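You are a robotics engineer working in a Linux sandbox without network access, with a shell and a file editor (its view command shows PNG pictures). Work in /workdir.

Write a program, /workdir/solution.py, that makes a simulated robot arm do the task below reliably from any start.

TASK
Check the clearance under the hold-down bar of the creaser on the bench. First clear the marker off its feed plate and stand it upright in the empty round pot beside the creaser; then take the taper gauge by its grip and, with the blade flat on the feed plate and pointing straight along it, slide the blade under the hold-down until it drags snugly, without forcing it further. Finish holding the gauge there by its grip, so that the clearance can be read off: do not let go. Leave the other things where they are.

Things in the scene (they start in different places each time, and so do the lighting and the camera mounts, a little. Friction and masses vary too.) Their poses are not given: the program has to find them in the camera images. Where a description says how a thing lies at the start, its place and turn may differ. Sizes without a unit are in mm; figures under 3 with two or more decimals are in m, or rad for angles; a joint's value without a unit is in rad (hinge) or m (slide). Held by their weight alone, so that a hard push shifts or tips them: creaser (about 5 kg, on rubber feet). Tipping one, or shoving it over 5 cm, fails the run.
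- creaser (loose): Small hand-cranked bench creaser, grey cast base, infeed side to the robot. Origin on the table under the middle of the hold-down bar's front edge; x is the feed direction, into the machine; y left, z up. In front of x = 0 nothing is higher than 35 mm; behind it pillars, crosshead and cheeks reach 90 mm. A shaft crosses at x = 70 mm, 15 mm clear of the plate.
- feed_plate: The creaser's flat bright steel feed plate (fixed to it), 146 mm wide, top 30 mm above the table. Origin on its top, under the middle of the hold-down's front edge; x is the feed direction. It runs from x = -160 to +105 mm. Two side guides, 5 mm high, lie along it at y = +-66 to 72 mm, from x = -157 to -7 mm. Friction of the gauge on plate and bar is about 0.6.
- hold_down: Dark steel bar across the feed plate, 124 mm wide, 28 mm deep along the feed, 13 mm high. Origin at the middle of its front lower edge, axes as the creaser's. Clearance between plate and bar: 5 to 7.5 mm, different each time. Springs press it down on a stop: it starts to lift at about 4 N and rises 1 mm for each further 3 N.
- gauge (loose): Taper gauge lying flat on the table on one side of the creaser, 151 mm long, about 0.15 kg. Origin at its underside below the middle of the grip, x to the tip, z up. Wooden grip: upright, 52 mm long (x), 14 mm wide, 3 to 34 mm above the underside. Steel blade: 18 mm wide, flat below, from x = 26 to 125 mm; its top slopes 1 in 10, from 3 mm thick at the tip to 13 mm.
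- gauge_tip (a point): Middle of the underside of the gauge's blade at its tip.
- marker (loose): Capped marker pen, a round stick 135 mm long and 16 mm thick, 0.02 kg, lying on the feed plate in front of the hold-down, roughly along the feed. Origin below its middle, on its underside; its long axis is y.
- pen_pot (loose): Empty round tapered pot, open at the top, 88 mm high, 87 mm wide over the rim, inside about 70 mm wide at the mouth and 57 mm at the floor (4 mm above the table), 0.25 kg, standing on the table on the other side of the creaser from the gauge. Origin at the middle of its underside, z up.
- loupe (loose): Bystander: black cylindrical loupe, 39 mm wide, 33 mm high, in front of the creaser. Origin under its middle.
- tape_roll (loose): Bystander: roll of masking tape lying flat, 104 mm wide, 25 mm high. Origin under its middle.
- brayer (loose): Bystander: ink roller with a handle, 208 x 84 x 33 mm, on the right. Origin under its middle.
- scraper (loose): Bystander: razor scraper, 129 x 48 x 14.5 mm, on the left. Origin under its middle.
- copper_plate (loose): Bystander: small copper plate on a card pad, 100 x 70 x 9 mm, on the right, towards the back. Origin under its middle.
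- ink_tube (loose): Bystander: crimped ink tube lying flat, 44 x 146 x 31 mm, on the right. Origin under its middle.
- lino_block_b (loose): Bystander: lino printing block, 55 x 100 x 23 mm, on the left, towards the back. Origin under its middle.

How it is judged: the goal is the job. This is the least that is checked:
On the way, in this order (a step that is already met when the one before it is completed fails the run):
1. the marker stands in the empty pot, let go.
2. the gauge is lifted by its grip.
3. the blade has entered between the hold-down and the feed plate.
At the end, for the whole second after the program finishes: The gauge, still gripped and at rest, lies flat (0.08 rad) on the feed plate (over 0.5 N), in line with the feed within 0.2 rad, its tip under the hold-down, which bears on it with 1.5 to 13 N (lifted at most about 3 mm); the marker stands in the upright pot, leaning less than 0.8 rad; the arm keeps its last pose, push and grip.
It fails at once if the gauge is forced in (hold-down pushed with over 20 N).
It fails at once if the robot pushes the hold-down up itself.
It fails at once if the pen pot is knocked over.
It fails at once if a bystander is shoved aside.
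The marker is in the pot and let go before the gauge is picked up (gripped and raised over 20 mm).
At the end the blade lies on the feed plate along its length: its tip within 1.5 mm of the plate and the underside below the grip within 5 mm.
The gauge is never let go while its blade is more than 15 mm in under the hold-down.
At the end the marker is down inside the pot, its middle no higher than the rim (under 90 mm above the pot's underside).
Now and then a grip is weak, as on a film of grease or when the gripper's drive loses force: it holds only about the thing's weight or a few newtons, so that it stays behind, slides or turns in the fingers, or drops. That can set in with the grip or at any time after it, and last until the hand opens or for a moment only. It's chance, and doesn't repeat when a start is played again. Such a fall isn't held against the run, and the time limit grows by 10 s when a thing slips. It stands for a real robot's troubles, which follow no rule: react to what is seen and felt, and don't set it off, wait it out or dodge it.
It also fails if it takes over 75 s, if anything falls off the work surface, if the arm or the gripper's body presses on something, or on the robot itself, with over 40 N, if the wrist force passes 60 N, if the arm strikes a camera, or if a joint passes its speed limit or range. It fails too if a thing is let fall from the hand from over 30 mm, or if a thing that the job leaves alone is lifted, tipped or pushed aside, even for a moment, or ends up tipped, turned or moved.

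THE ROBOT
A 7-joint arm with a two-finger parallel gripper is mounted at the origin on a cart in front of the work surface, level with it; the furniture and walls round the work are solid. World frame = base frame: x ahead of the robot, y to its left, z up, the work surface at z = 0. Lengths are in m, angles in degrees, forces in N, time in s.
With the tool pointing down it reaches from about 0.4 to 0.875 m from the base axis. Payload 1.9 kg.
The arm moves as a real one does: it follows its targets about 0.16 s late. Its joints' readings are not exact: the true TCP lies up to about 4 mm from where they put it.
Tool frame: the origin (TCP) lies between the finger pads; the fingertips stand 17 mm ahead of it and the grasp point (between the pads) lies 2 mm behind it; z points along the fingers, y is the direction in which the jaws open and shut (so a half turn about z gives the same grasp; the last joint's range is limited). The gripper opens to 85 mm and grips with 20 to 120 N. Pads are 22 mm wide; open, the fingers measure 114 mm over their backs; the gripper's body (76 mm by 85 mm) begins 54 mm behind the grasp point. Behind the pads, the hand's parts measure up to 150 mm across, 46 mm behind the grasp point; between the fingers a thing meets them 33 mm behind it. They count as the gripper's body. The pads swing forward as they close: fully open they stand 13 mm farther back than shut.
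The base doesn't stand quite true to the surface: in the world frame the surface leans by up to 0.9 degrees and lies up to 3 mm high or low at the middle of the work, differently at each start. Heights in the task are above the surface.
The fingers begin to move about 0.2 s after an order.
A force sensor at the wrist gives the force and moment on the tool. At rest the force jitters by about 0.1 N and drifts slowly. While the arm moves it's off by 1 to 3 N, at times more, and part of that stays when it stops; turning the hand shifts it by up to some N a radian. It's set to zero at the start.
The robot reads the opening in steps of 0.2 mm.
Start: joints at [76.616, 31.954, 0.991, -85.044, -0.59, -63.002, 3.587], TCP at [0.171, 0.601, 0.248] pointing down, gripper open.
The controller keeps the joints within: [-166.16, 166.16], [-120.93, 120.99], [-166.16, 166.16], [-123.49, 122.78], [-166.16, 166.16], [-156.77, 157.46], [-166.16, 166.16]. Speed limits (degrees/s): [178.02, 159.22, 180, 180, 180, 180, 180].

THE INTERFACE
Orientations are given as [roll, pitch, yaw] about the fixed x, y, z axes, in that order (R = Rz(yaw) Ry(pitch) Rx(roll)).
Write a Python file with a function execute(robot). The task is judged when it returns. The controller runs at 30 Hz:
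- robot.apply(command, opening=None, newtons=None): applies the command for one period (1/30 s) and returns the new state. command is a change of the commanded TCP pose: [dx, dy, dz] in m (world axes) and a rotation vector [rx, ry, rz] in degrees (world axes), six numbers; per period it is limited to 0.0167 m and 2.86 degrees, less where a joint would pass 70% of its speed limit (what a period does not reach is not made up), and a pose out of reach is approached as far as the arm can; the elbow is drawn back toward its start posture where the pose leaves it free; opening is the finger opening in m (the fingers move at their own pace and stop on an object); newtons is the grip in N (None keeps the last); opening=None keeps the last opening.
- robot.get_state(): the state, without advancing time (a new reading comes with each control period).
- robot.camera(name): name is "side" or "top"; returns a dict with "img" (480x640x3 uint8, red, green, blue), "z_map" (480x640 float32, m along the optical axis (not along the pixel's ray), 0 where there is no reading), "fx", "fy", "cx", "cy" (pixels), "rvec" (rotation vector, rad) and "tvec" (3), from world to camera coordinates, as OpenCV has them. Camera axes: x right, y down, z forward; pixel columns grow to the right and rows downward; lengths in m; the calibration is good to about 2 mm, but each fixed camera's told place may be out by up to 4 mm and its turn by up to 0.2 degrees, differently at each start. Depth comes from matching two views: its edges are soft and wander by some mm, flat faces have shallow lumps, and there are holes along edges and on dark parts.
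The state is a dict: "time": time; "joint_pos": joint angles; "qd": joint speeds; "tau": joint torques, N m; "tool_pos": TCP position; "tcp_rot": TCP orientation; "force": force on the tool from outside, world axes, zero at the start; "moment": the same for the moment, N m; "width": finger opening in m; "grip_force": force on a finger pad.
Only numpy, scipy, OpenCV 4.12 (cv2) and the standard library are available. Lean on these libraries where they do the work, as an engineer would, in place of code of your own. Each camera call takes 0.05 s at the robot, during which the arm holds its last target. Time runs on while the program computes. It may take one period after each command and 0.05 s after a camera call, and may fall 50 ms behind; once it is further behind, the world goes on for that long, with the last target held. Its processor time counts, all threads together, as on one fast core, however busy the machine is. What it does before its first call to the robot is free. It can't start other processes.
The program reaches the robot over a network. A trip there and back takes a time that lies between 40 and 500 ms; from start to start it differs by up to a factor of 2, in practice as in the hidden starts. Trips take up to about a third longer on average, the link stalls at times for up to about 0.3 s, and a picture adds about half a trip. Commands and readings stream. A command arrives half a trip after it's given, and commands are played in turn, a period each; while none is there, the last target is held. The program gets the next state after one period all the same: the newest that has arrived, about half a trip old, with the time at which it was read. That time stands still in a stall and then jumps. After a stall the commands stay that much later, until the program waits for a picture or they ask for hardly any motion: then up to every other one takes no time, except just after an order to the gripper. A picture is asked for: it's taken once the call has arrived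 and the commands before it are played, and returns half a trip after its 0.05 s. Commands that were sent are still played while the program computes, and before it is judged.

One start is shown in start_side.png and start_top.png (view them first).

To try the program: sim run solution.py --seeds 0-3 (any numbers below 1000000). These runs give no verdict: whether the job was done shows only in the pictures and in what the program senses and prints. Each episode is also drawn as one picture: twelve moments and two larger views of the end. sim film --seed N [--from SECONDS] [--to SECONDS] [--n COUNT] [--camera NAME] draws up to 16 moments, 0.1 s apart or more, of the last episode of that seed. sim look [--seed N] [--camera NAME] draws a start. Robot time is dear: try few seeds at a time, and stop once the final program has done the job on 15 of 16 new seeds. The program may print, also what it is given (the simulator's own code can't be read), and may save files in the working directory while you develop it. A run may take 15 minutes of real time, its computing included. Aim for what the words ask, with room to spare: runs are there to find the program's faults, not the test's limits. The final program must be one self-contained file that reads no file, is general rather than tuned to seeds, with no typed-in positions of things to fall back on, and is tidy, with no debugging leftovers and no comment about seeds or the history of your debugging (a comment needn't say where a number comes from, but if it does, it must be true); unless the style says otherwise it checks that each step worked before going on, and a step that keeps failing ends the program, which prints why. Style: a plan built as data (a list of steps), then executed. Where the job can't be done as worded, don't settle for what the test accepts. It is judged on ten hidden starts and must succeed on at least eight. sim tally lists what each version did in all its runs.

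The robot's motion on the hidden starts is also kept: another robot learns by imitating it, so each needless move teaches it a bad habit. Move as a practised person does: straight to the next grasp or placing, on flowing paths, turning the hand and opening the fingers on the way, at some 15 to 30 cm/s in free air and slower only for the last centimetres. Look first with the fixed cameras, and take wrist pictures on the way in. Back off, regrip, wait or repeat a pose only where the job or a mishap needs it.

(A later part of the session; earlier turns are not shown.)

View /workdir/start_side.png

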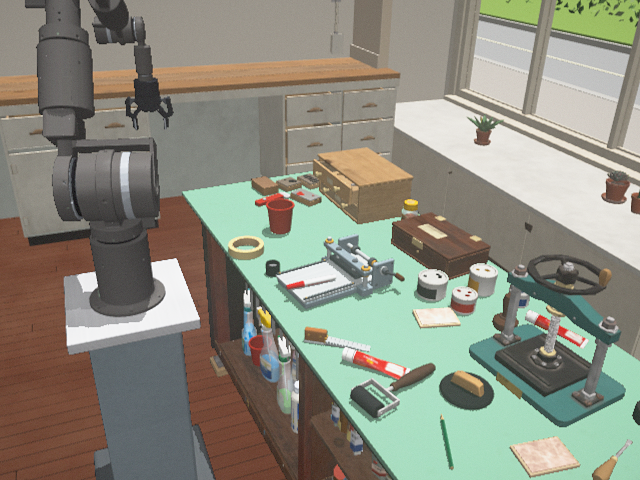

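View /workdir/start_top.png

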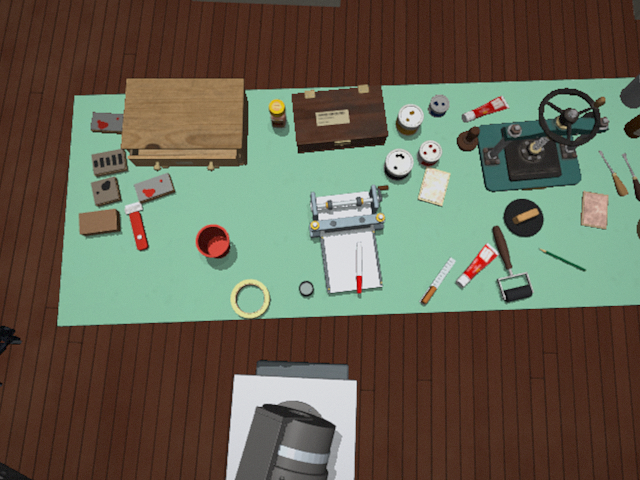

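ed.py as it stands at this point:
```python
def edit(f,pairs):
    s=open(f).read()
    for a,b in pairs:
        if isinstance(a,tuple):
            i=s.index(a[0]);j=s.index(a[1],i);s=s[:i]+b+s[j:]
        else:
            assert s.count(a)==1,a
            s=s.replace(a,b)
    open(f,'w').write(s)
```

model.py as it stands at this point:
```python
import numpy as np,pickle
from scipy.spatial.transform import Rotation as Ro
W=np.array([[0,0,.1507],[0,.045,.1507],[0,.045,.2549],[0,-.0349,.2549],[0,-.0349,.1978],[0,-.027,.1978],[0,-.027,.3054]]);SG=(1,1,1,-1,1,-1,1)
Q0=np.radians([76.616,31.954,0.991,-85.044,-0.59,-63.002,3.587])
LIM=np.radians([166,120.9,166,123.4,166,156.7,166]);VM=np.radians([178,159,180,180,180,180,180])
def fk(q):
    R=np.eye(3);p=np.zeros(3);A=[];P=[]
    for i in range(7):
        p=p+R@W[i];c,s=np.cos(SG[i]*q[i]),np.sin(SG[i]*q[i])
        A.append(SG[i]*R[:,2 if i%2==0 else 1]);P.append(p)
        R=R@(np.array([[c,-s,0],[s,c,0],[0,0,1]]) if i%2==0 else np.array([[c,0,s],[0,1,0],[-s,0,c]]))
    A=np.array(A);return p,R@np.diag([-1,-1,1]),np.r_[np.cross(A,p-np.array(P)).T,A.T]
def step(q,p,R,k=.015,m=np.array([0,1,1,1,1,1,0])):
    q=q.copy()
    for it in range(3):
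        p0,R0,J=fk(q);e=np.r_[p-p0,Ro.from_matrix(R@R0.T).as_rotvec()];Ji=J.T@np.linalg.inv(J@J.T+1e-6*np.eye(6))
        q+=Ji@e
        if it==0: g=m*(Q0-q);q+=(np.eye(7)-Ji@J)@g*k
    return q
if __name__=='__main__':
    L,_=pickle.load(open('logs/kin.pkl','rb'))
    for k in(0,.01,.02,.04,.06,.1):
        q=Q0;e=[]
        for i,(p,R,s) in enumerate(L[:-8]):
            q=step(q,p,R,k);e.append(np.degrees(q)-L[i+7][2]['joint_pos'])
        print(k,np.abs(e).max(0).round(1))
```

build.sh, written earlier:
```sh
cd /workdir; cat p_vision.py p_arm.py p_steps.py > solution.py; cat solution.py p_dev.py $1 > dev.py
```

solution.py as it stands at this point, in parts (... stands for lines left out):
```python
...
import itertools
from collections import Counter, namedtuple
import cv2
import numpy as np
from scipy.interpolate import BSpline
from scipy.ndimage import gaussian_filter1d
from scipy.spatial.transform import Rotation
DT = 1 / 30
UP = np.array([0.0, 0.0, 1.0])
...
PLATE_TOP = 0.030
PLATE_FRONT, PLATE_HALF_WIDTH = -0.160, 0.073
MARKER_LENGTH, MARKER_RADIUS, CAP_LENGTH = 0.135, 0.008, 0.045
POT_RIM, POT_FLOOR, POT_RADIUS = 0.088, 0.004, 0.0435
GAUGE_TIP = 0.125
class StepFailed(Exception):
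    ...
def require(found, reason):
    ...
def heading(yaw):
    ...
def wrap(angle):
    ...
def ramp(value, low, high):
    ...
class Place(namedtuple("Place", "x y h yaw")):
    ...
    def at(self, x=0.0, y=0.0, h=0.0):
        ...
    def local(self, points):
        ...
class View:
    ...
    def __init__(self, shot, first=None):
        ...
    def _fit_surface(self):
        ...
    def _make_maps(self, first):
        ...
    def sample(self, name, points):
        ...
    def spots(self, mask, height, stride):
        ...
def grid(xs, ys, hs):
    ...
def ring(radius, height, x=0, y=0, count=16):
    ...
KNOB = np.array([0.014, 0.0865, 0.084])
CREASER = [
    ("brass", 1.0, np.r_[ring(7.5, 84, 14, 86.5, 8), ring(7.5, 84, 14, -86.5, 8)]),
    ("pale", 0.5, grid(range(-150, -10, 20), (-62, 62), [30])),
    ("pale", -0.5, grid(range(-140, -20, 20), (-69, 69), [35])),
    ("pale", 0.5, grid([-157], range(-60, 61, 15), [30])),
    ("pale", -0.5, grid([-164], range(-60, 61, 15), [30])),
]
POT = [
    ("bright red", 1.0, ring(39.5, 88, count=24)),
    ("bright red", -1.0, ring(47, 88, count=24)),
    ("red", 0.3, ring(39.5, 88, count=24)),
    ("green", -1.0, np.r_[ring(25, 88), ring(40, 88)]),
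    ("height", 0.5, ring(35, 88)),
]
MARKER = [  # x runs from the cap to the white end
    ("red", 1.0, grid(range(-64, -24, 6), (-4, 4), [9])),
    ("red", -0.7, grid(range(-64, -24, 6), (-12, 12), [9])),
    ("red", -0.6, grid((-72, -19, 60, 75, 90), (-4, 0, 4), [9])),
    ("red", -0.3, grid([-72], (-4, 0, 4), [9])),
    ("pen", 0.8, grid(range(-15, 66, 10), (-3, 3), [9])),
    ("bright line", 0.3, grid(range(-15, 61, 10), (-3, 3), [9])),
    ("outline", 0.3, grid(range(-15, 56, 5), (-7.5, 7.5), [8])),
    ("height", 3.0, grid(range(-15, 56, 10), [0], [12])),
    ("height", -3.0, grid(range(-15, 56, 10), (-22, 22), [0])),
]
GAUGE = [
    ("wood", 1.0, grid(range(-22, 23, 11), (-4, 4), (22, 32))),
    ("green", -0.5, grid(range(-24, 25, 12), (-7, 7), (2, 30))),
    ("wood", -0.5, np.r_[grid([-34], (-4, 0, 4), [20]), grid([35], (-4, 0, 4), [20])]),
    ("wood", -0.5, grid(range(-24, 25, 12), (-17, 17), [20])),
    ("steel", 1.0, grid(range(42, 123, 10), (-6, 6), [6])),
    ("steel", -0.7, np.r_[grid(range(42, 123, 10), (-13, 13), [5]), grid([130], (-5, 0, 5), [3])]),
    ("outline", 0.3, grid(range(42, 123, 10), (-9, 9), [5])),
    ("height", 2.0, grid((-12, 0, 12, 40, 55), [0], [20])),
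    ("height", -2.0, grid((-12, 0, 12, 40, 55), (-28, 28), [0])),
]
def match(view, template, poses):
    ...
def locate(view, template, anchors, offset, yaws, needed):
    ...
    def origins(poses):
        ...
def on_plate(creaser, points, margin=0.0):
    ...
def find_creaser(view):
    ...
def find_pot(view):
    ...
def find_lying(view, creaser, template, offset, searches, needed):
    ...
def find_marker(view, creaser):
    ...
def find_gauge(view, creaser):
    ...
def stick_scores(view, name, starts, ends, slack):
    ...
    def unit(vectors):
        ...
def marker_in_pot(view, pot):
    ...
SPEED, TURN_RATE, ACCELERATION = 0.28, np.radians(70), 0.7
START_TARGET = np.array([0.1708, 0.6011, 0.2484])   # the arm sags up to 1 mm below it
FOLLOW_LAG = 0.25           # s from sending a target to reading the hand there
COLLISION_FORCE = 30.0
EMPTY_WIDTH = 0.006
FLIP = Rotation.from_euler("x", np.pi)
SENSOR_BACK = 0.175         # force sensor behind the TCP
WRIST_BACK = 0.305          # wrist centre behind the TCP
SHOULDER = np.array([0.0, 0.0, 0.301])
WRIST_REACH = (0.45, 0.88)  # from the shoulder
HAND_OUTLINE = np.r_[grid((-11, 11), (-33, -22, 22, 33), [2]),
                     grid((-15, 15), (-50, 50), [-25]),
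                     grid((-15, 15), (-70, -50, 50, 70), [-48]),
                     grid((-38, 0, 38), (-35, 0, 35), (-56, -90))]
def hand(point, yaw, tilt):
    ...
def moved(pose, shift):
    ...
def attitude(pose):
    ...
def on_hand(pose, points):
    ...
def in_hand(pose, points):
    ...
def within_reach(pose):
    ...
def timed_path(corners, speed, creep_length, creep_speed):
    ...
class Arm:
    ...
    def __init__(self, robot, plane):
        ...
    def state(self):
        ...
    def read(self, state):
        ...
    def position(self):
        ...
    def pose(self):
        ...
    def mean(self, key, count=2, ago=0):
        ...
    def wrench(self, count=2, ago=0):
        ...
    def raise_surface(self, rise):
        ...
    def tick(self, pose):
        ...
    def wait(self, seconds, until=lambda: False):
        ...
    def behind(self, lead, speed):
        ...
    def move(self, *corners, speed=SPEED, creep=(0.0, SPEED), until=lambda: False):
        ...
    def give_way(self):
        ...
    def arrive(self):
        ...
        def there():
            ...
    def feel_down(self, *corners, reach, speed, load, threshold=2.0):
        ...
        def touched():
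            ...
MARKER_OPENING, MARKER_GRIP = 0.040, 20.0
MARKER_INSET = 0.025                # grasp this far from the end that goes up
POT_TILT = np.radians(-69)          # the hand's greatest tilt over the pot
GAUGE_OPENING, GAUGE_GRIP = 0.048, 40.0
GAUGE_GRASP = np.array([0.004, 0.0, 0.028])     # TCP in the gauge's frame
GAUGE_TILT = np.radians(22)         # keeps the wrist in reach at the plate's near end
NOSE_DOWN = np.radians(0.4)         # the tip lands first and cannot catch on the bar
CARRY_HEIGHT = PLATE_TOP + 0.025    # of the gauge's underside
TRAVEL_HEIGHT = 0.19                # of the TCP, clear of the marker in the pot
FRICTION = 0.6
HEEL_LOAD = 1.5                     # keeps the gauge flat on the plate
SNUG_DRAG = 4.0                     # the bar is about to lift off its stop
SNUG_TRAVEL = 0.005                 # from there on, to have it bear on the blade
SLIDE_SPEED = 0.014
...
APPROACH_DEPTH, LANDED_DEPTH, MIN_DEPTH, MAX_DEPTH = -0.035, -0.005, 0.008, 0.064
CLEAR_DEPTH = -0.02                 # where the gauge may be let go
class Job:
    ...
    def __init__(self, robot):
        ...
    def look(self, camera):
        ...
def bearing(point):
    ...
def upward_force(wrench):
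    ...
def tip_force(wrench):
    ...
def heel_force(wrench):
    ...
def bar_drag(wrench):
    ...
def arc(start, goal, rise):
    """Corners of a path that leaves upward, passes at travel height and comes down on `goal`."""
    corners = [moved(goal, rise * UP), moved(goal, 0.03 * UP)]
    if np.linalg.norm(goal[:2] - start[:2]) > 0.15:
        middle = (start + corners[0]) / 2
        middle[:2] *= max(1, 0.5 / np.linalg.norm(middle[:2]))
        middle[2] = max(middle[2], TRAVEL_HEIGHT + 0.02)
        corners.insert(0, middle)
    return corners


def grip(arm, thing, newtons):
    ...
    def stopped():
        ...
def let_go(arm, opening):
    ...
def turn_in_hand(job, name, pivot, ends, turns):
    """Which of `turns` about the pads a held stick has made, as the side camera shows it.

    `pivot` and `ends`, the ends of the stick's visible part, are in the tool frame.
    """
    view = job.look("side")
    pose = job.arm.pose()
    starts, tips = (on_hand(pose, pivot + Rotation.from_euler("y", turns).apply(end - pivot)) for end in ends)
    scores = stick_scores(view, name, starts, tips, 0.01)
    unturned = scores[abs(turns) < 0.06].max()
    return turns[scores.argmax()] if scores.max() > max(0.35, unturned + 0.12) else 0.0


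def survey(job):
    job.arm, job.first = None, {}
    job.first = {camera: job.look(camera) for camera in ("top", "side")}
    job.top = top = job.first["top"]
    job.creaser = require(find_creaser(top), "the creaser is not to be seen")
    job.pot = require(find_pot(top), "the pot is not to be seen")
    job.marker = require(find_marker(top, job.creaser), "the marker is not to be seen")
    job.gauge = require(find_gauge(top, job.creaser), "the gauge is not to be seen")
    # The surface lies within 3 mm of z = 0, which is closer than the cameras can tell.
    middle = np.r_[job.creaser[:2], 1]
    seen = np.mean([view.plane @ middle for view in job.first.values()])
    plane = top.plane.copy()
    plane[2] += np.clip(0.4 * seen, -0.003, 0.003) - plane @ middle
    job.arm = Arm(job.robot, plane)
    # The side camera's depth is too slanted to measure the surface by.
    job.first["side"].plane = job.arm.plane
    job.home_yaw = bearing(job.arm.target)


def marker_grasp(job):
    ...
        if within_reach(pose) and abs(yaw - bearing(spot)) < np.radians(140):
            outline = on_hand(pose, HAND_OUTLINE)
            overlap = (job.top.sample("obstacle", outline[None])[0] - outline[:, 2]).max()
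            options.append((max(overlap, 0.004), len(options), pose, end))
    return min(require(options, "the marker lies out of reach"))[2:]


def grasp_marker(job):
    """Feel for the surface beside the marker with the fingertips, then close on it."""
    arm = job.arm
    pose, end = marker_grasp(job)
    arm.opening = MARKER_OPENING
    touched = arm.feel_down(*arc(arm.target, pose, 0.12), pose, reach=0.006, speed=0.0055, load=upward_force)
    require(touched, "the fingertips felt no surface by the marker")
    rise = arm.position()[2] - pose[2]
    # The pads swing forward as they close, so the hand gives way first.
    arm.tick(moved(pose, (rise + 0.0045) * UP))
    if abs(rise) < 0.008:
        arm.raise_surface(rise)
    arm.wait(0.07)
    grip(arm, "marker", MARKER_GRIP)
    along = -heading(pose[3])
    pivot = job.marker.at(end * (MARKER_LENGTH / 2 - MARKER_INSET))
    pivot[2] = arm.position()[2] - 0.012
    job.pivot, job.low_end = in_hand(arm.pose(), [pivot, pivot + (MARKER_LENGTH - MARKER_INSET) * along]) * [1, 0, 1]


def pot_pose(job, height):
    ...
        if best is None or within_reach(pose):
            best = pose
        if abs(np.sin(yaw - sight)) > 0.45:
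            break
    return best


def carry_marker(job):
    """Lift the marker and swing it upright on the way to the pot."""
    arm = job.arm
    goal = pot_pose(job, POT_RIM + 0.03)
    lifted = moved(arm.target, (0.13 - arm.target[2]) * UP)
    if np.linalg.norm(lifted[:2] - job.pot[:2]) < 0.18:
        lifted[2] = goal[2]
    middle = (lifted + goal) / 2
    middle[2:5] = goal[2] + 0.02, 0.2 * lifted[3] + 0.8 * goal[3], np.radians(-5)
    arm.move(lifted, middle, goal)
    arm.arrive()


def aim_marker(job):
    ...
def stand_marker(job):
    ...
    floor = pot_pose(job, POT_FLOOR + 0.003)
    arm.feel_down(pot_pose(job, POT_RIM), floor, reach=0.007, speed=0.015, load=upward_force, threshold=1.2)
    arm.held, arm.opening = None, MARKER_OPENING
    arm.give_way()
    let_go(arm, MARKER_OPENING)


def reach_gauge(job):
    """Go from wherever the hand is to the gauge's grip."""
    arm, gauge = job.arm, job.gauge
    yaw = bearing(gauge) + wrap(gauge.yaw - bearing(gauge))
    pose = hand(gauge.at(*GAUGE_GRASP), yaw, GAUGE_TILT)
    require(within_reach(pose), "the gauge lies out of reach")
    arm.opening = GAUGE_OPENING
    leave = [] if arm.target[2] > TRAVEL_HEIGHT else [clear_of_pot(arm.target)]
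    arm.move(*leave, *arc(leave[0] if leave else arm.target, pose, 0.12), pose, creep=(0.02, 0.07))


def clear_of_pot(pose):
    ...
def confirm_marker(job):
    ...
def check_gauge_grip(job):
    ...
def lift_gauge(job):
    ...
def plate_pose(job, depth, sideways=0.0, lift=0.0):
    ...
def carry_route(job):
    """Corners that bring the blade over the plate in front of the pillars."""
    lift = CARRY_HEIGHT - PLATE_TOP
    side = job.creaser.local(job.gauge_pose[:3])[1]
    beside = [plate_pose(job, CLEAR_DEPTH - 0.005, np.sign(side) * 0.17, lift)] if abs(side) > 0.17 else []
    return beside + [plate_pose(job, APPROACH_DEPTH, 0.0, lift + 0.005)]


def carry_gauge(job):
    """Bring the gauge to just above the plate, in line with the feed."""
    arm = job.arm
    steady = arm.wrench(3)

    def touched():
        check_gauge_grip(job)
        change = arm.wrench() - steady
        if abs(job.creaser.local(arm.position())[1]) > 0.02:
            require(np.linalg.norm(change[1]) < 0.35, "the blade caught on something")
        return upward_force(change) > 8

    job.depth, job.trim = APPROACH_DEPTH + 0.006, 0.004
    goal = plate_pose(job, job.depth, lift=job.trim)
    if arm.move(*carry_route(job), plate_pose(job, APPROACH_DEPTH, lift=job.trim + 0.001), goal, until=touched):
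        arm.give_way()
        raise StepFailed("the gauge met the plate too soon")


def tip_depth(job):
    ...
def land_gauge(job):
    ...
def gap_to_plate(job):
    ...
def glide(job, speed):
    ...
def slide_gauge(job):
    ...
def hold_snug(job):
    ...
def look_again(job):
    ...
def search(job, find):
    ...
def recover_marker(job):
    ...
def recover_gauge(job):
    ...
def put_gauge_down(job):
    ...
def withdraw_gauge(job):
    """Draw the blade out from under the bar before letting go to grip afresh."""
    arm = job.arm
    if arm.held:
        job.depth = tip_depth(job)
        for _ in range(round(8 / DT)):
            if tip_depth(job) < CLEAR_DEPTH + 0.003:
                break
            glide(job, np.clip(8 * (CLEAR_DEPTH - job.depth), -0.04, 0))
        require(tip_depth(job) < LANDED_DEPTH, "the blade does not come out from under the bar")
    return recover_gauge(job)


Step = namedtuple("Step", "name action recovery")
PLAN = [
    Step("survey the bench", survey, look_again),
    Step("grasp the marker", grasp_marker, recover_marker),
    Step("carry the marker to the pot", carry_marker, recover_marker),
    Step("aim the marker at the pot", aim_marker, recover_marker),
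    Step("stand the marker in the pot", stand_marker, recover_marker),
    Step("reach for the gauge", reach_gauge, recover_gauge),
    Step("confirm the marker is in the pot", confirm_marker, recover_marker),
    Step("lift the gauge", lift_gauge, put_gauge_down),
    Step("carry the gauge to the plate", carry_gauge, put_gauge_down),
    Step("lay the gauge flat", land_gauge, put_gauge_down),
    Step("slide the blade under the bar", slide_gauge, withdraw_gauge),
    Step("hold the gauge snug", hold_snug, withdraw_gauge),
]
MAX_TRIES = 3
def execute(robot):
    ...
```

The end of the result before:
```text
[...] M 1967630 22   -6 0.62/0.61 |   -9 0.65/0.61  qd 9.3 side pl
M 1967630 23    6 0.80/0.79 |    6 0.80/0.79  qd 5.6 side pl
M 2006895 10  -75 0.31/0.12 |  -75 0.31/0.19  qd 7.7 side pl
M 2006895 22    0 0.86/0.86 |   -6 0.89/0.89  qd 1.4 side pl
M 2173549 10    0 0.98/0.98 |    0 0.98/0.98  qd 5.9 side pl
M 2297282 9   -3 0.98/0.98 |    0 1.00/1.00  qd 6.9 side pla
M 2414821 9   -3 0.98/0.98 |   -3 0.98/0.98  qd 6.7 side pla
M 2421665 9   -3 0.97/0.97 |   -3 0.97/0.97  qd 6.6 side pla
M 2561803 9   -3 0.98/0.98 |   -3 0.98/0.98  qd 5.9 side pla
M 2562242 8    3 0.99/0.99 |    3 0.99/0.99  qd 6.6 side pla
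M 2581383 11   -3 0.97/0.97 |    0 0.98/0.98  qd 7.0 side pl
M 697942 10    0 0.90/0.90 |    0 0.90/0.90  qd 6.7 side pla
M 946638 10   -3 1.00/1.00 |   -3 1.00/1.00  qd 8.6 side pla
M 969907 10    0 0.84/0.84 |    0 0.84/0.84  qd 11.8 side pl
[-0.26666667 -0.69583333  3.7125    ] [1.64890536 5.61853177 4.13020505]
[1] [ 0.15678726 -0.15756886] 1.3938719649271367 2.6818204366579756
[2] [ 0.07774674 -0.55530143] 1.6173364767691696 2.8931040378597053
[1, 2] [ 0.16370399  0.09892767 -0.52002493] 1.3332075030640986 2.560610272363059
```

```bash
cd /workdir; python3 - <<'E'
from ed import edit
edit('p_steps.py',[
(("    middle = np.r_[job.creaser","    job.arm = Arm("),'''    plane = top.plane.copy()
    seen = plane @ np.r_[job.creaser[:2], 1]
    plane[2] += np.clip(0.2 * seen, -0.003, 0.003) - seen
'''),
("reach=0.006, speed=0.0055","reach=0.005, speed=0.0055"),
("unturned + 0.12","unturned + 0.1"),
("max(1, 0.5 / np.linalg.norm(middle[:2]))\n","max(1, 0.53 / np.linalg.norm(middle[:2]))\n        middle[4] = max(middle[4], 0.0)\n"),
])
E
sh build.sh
cat > sweep.py <<'E'
exec(open('solution.py').read());import model as M,types,sys
np.set_printoptions(precision=2,suppress=True,linewidth=200)
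class Fake:
    def __init__(s): s.q=M.Q0.copy();s.p,s.R,_=M.fk(s.q);s.t=0;s.log=[];s.w=.085
    def get_state(s):
        p,R,_=M.fk(s.q);return dict(time=s.t,tool_pos=p,tcp_rot=Rotation.from_matrix(R).as_euler('xyz',degrees=True),force=np.zeros(3),moment=np.zeros(3),width=s.w,grip_force=40.)
    def apply(s,c,o=None,n=None):
        s.p=s.p+c[:3];s.R=Rotation.from_rotvec(np.radians(c[3:])).as_matrix()@s.R;q=M.step(s.q,s.p,s.R);s.log.append((q,abs(q-s.q)*30/M.VM,s.p,s.R,s.ph,c));s.q=q;s.t+=DT;s.w=max(o or 0,.013);return s.get_state()
def fd(self,*c,reach,speed,load,threshold=2): self.move(*c[:-1],moved(c[-1],reach*UP),c[-1]);self.wait(.7);return True
Arm.feel_down=fd;turn_in_hand=lambda *a:0.
rng=np.random.default_rng(int(sys.argv[1]));U=rng.uniform;res=[]
for i in range(25):
    r=Fake();j=Job(r);c=j.creaser=Place(U(.5,.66),U(-.13,.08),0,U(-.21,.21));sg=rng.choice([-1,1])
    while 1:
        j.pot=Place(U(.39,.6),sg*U(.19,.44),0,0);j.gauge=Place(U(.34,.56),-sg*U(.2,.4),0,U(-.6,.6))
        if abs(c.local(j.pot.at())[1])>.15 and abs(c.local(j.gauge.at(.125))[1])>.14 and abs(c.local(j.gauge.at())[1])>.17 and np.hypot(*j.gauge[:2])>.43 and np.hypot(*j.pot[:2])>.44: break
    j.marker=Place(*c.at(-.095,U(-.025,.025),.03),c.yaw+U(-.25,.25));j.first={'side':types.SimpleNamespace(eye=np.array([-.05,-1.39,.82]))};j.top=types.SimpleNamespace(sample=lambda n,p:np.zeros(p.shape[:2]))
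    j.arm=Arm(r,[0,0,0])
    for f in(grasp_marker,carry_marker,stand_marker,reach_gauge,lift_gauge,carry_gauge): r.ph=f.__name__;f(j)
    Q=np.degrees([l[0] for l in r.log]);V=np.array([l[1] for l in r.log]);cc=cp=tipx=9;
    for q,v,p,R,ph,_ in r.log:
        o=p+np.r_[HAND_OUTLINE,grid((-45,45),(-45,45),(-150,-300))]@R.T;l=c.local(o);d=np.linalg.norm(np.maximum(np.abs(l-[.06,0,0])-[.06,.105,.09],0),axis=1).min()
        if ph!='grasp_marker' and (ph!='carry_marker' or p[2]>.08): cc=min(cc,d)
        if ph=='reach_gauge' and np.hypot(*(p[:2]-j.pot[:2]))>.07 or ph=='grasp_marker': cp=min(cp,np.hypot(np.maximum(np.linalg.norm(o[:,:2]-j.pot[:2],axis=1)-.045,0),np.maximum(o[:,2]-(.14 if ph=='reach_gauge' else .088),0)).min())
        if ph=='carry_gauge':
            t=c.local(p+R@attitude(hand([0,0,0],0,GAUGE_TILT)).inv().apply([.121,0,-.028]));tipx=min(tipx,np.linalg.norm(np.maximum([-t[0],abs(t[1])-.105],0)))
    k=Q[:,3].argmin();C=np.array([l[5] for l in r.log])
    res.append((Q[:,3].min(),Q[:,5].max(),abs(Q[:,6]).max(),V.max(),cc*1e3,cp*1e3,tipx*1e3,np.linalg.norm(C[:,3:],axis=1).max()));print(np.array(res[-1]),r.log[k][4],np.array(c)[[0,1,3]],np.array(j.pot[:2]),np.array(j.gauge)[[0,1,3]])
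print(np.min(res,0),np.max(res,0))
E
(OMP_NUM_THREADS=1 python3 sweep.py 1 > o1.txt & OMP_NUM_THREADS=1 python3 sweep.py 2 >o2.txt; wait); cat o1.txt o2.txt
```

```text
[-109.12  -46.54  138.96    0.55   28.96   49.96   26.82    2.36] carry_marker [ 0.58  0.07 -0.15] [0.46 0.3 ] [ 0.52 -0.28  0.06]
[-110.16  -43.43  138.84    0.5    28.44   48.87   29.24    2.35] reach_gauge [ 0.59 -0.06  0.12] [0.45 0.3 ] [ 0.37 -0.28 -0.36]
[-110.99  -43.13  139.54    0.55   26.73   49.84   29.07    2.36] carry_gauge [ 0.54 -0.03  0.2 ] [0.5  0.22] [ 0.48 -0.36  0.14]
[-104.21  -47.42  124.15    0.45   33.36   45.39   27.19    2.36] reach_gauge [ 0.58 -0.03 -0.18] [0.52 0.4 ] [ 0.47 -0.25  0.41]
[-104.82  -50.41  130.36    0.44   33.84   37.87   27.48    2.36] carry_gauge [ 0.62 -0.1   0.13] [ 0.57 -0.41] [ 0.53  0.29 -0.27]
[-110.38  -44.69  136.65    0.5    27.03   39.28   28.23    2.36] reach_gauge [ 0.62  0.05 -0.09] [0.44 0.35] [ 0.52 -0.39 -0.42]
[-110.78  -45.76  129.88    0.43   25.9    37.44   28.36    2.36] carry_gauge [ 0.57 -0.01 -0.2 ] [ 0.58 -0.4 ] [ 0.53  0.33 -0.31]
[-111.91  -44.32  142.05    0.49   27.56   49.15   29.24    2.36] reach_gauge [ 0.63 -0.12  0.14] [0.42 0.28] [ 0.41 -0.34 -0.39]
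[-113.15  -43.23  137.74    0.42   29.79   38.56   28.69    2.35] carry_gauge [ 0.54 -0.04 -0.17] [ 0.47 -0.37] [0.48 0.29 0.44]
[-109.28  -42.88  126.5     0.51   28.56   49.25   28.81    2.36] carry_gauge [ 0.55 -0.02 -0.13] [0.6  0.25] [ 0.4  -0.21 -0.29]
[-117.56  -41.38  138.15    0.41   29.69   40.54   26.94    2.35] carry_gauge [ 0.52 -0.05 -0.03] [ 0.49 -0.34] [ 0.52  0.35 -0.16]
[-114.1   -40.78  141.5     0.53   28.29   39.92   26.56    2.36] carry_marker [ 0.52 -0.09 -0.09] [0.46 0.27] [ 0.47 -0.39  0.33]
[-110.85  -44.06  139.86    0.44   30.01   45.45   29.24    2.35] reach_gauge [0.6  0.06 0.08] [ 0.41 -0.31] [0.39 0.23 0.01]
[-106.27  -43.44  124.14    0.48   30.08   46.11   29.25    2.35] reach_gauge [ 0.62 -0.02 -0.15] [0.59 0.29] [ 0.4  -0.37 -0.45]
[-108.18  -42.76  122.16    0.43   23.89   46.03   28.4     2.36] carry_gauge [ 0.56 -0.08  0.14] [0.59 0.35] [ 0.49 -0.3  -0.23]
[-116.04  -42.5   138.57    0.4    32.89   40.39   27.74    2.35] carry_gauge [0.53 0.08 0.11] [ 0.47 -0.35] [0.42 0.28 0.  ]
[-106.58  -47.57  131.41    0.41   28.69   37.72   29.24    2.35] reach_gauge [ 0.66 -0.07  0.1 ] [0.45 0.4 ] [ 0.47 -0.36  0.16]
[-119.9   -39.58  140.65    0.43   17.37   42.13   28.97    2.35] carry_gauge [ 0.5  -0.04 -0.05] [ 0.49 -0.22] [ 0.39  0.31 -0.13]
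[-108.5   -47.45  137.92    0.39   33.79   39.84   29.24    2.35] reach_gauge [0.64 0.02 0.04] [ 0.55 -0.25] [0.36 0.39 0.05]
[-109.18  -44.61  136.75    0.42   26.07   37.95   29.25    2.36] reach_gauge [ 0.6  -0.12 -0.13] [ 0.53 -0.33] [ 0.37  0.39 -0.41]
[-111.61  -43.47  143.47    0.45   31.35   47.88   29.25    2.35] reach_gauge [ 0.61 -0.07 -0.15] [ 0.43 -0.24] [0.46 0.29 0.55]
[-110.59  -45.04  144.89    0.46   29.79   50.02   29.23    2.35] reach_gauge [0.61 0.05 0.18] [ 0.39 -0.22] [0.42 0.22 0.12]
[-110.12  -44.18  138.03    0.51   26.43   48.32   28.98    2.36] carry_gauge [ 0.55 -0.11  0.1 ] [0.52 0.2 ] [ 0.43 -0.34 -0.41]
[-118.28  -41.1   150.48    0.56   34.28   47.48   24.93    2.36] carry_marker [ 0.51 -0.08 -0.04] [0.4  0.21] [ 0.55 -0.35 -0.19]
[-110.9   -44.56  139.94    0.54   26.31   50.08   27.58    2.35] carry_marker [ 0.55  0.05 -0.03] [0.41 0.35] [ 0.48 -0.21  0.37]
[-119.9   -50.41  122.16    0.39   17.37   37.44   24.93    2.35] [-104.21  -39.58  150.48    0.56   34.28   50.08   29.25    2.36]
[-117.    -42.18  135.29    0.4    34.02   42.62   28.73    2.36] carry_gauge [ 0.54 -0.07  0.13] [ 0.52 -0.37] [ 0.38  0.21 -0.27]
[-117.73  -41.55  137.93    0.4    29.55   40.68   25.6     2.35] carry_gauge [ 0.52 -0.04  0.07] [ 0.48 -0.35] [ 0.55  0.34 -0.13]
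[-106.33  -42.21  125.31    0.5    25.37   44.16   28.85    2.36] carry_gauge [0.58 0.06 0.12] [0.58 0.31] [ 0.49 -0.22 -0.47]
[-107.09  -48.    139.57    0.37   34.98   41.19   28.73    2.36] reach_gauge [0.61 0.05 0.06] [ 0.48 -0.32] [ 0.47  0.37 -0.07]
[-103.75  -49.07  126.98    0.42   28.23   45.73   28.79    2.36] reach_gauge [ 0.63 -0.03  0.08] [0.49 0.41] [ 0.52 -0.28  0.57]
[-109.5   -45.64  139.24    0.41   31.83   46.33   29.25    2.36] carry_gauge [ 0.57 -0.09 -0.14] [ 0.41 -0.3 ] [0.45 0.32 0.  ]
[-109.46  -42.93  135.75    0.51   28.33   48.39   29.07    2.36] reach_gauge [ 0.59 -0.    0.  ] [0.44 0.36] [ 0.46 -0.21 -0.24]
[-116.06  -40.16  132.11    0.54   27.07   47.54   28.07    2.36] carry_gauge [ 0.5  -0.07 -0.21] [0.56 0.22] [ 0.35 -0.4  -0.06]
[-113.06  -43.81  146.58    0.53   26.36   47.95   28.61    2.35] carry_marker [ 0.56 -0.05  0.01] [0.42 0.24] [ 0.44 -0.26  0.14]
[-102.35  -50.6   133.21    0.38   34.29   36.48   29.25    2.35] reach_gauge [ 0.65 -0.12 -0.12] [ 0.53 -0.42] [ 0.53  0.36 -0.54]
[-118.01  -38.61  135.82    0.4    27.48   38.52   26.51    2.35] carry_gauge [ 0.51 -0.08  0.05] [ 0.48 -0.39] [0.52 0.31 0.35]
[-110.11  -46.45  143.83    0.4    28.46   44.09   29.25    2.35] reach_gauge [ 0.6   0.07 -0.19] [ 0.45 -0.22] [0.34 0.38 0.21]
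[-108.56  -46.1   135.87    0.42   31.23   41.2    28.97    2.35] carry_gauge [ 0.57  0.04 -0.16] [ 0.59 -0.25] [0.48 0.27 0.24]
[-105.17  -46.4   128.94    0.49   28.53   46.74   29.24    2.36] reach_gauge [0.59 0.   0.08] [0.58 0.25] [ 0.37 -0.28  0.08]
[-105.14  -49.39  141.28    0.38   33.07   42.32   29.25    2.35] reach_gauge [ 0.62  0.07 -0.1 ] [ 0.48 -0.26] [ 0.48  0.39 -0.42]
[-107.77  -46.37  136.65    0.41   31.53   43.68   27.31    2.35] carry_gauge [0.58 0.06 0.1 ] [ 0.59 -0.19] [0.51 0.35 0.49]
[-111.03  -43.2   132.93    0.47   31.95   48.15   28.89    2.36] carry_gauge [ 0.54 -0.11  0.1 ] [0.54 0.26] [ 0.45 -0.38 -0.31]
[-115.98  -42.16  134.27    0.39   30.38   37.07   29.25    2.35] carry_gauge [ 0.53 -0.03 -0.13] [ 0.56 -0.34] [ 0.4   0.39 -0.19]
[-116.71  -44.93  125.48    0.45   24.43   36.83   28.16    2.36] carry_gauge [ 0.54 -0.13  0.16] [ 0.59 -0.44] [ 0.39  0.32 -0.08]
[-116.87  -42.24  149.07    0.6    35.48   45.96   26.4     2.35] carry_marker [ 0.53 -0.05 -0.17] [0.42 0.2 ] [ 0.48 -0.3  -0.31]
[-108.76  -42.38  129.98    0.48   31.04   47.8    28.65    2.36] reach_gauge [ 0.61  0.07 -0.06] [0.44 0.42] [ 0.48 -0.23 -0.29]
[-111.96  -43.5   140.07    0.56   32.93   49.58   29.16    2.35] carry_marker [ 0.55  0.04 -0.02] [0.45 0.29] [ 0.4  -0.35 -0.53]
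[-115.1   -41.85  137.99    0.53   33.65   39.66   28.18    2.36] carry_marker [ 0.53  0.03 -0.13] [0.4  0.38] [ 0.42 -0.33 -0.34]
[-106.36  -47.46  138.14    0.43   28.54   46.09   29.24    2.35] reach_gauge [ 0.62  0.05 -0.06] [ 0.57 -0.2 ] [ 0.45  0.25 -0.07]
[-113.57  -43.96  137.58    0.36   31.07   39.88   29.25    2.35] carry_gauge [ 0.55  0.07 -0.16] [ 0.48 -0.37] [ 0.42  0.3  -0.52]
[-118.01  -50.6   125.31    0.36   24.43   36.48   25.6     2.35] [-102.35  -38.61  149.07    0.6    35.48   49.58   29.25    2.36]
```

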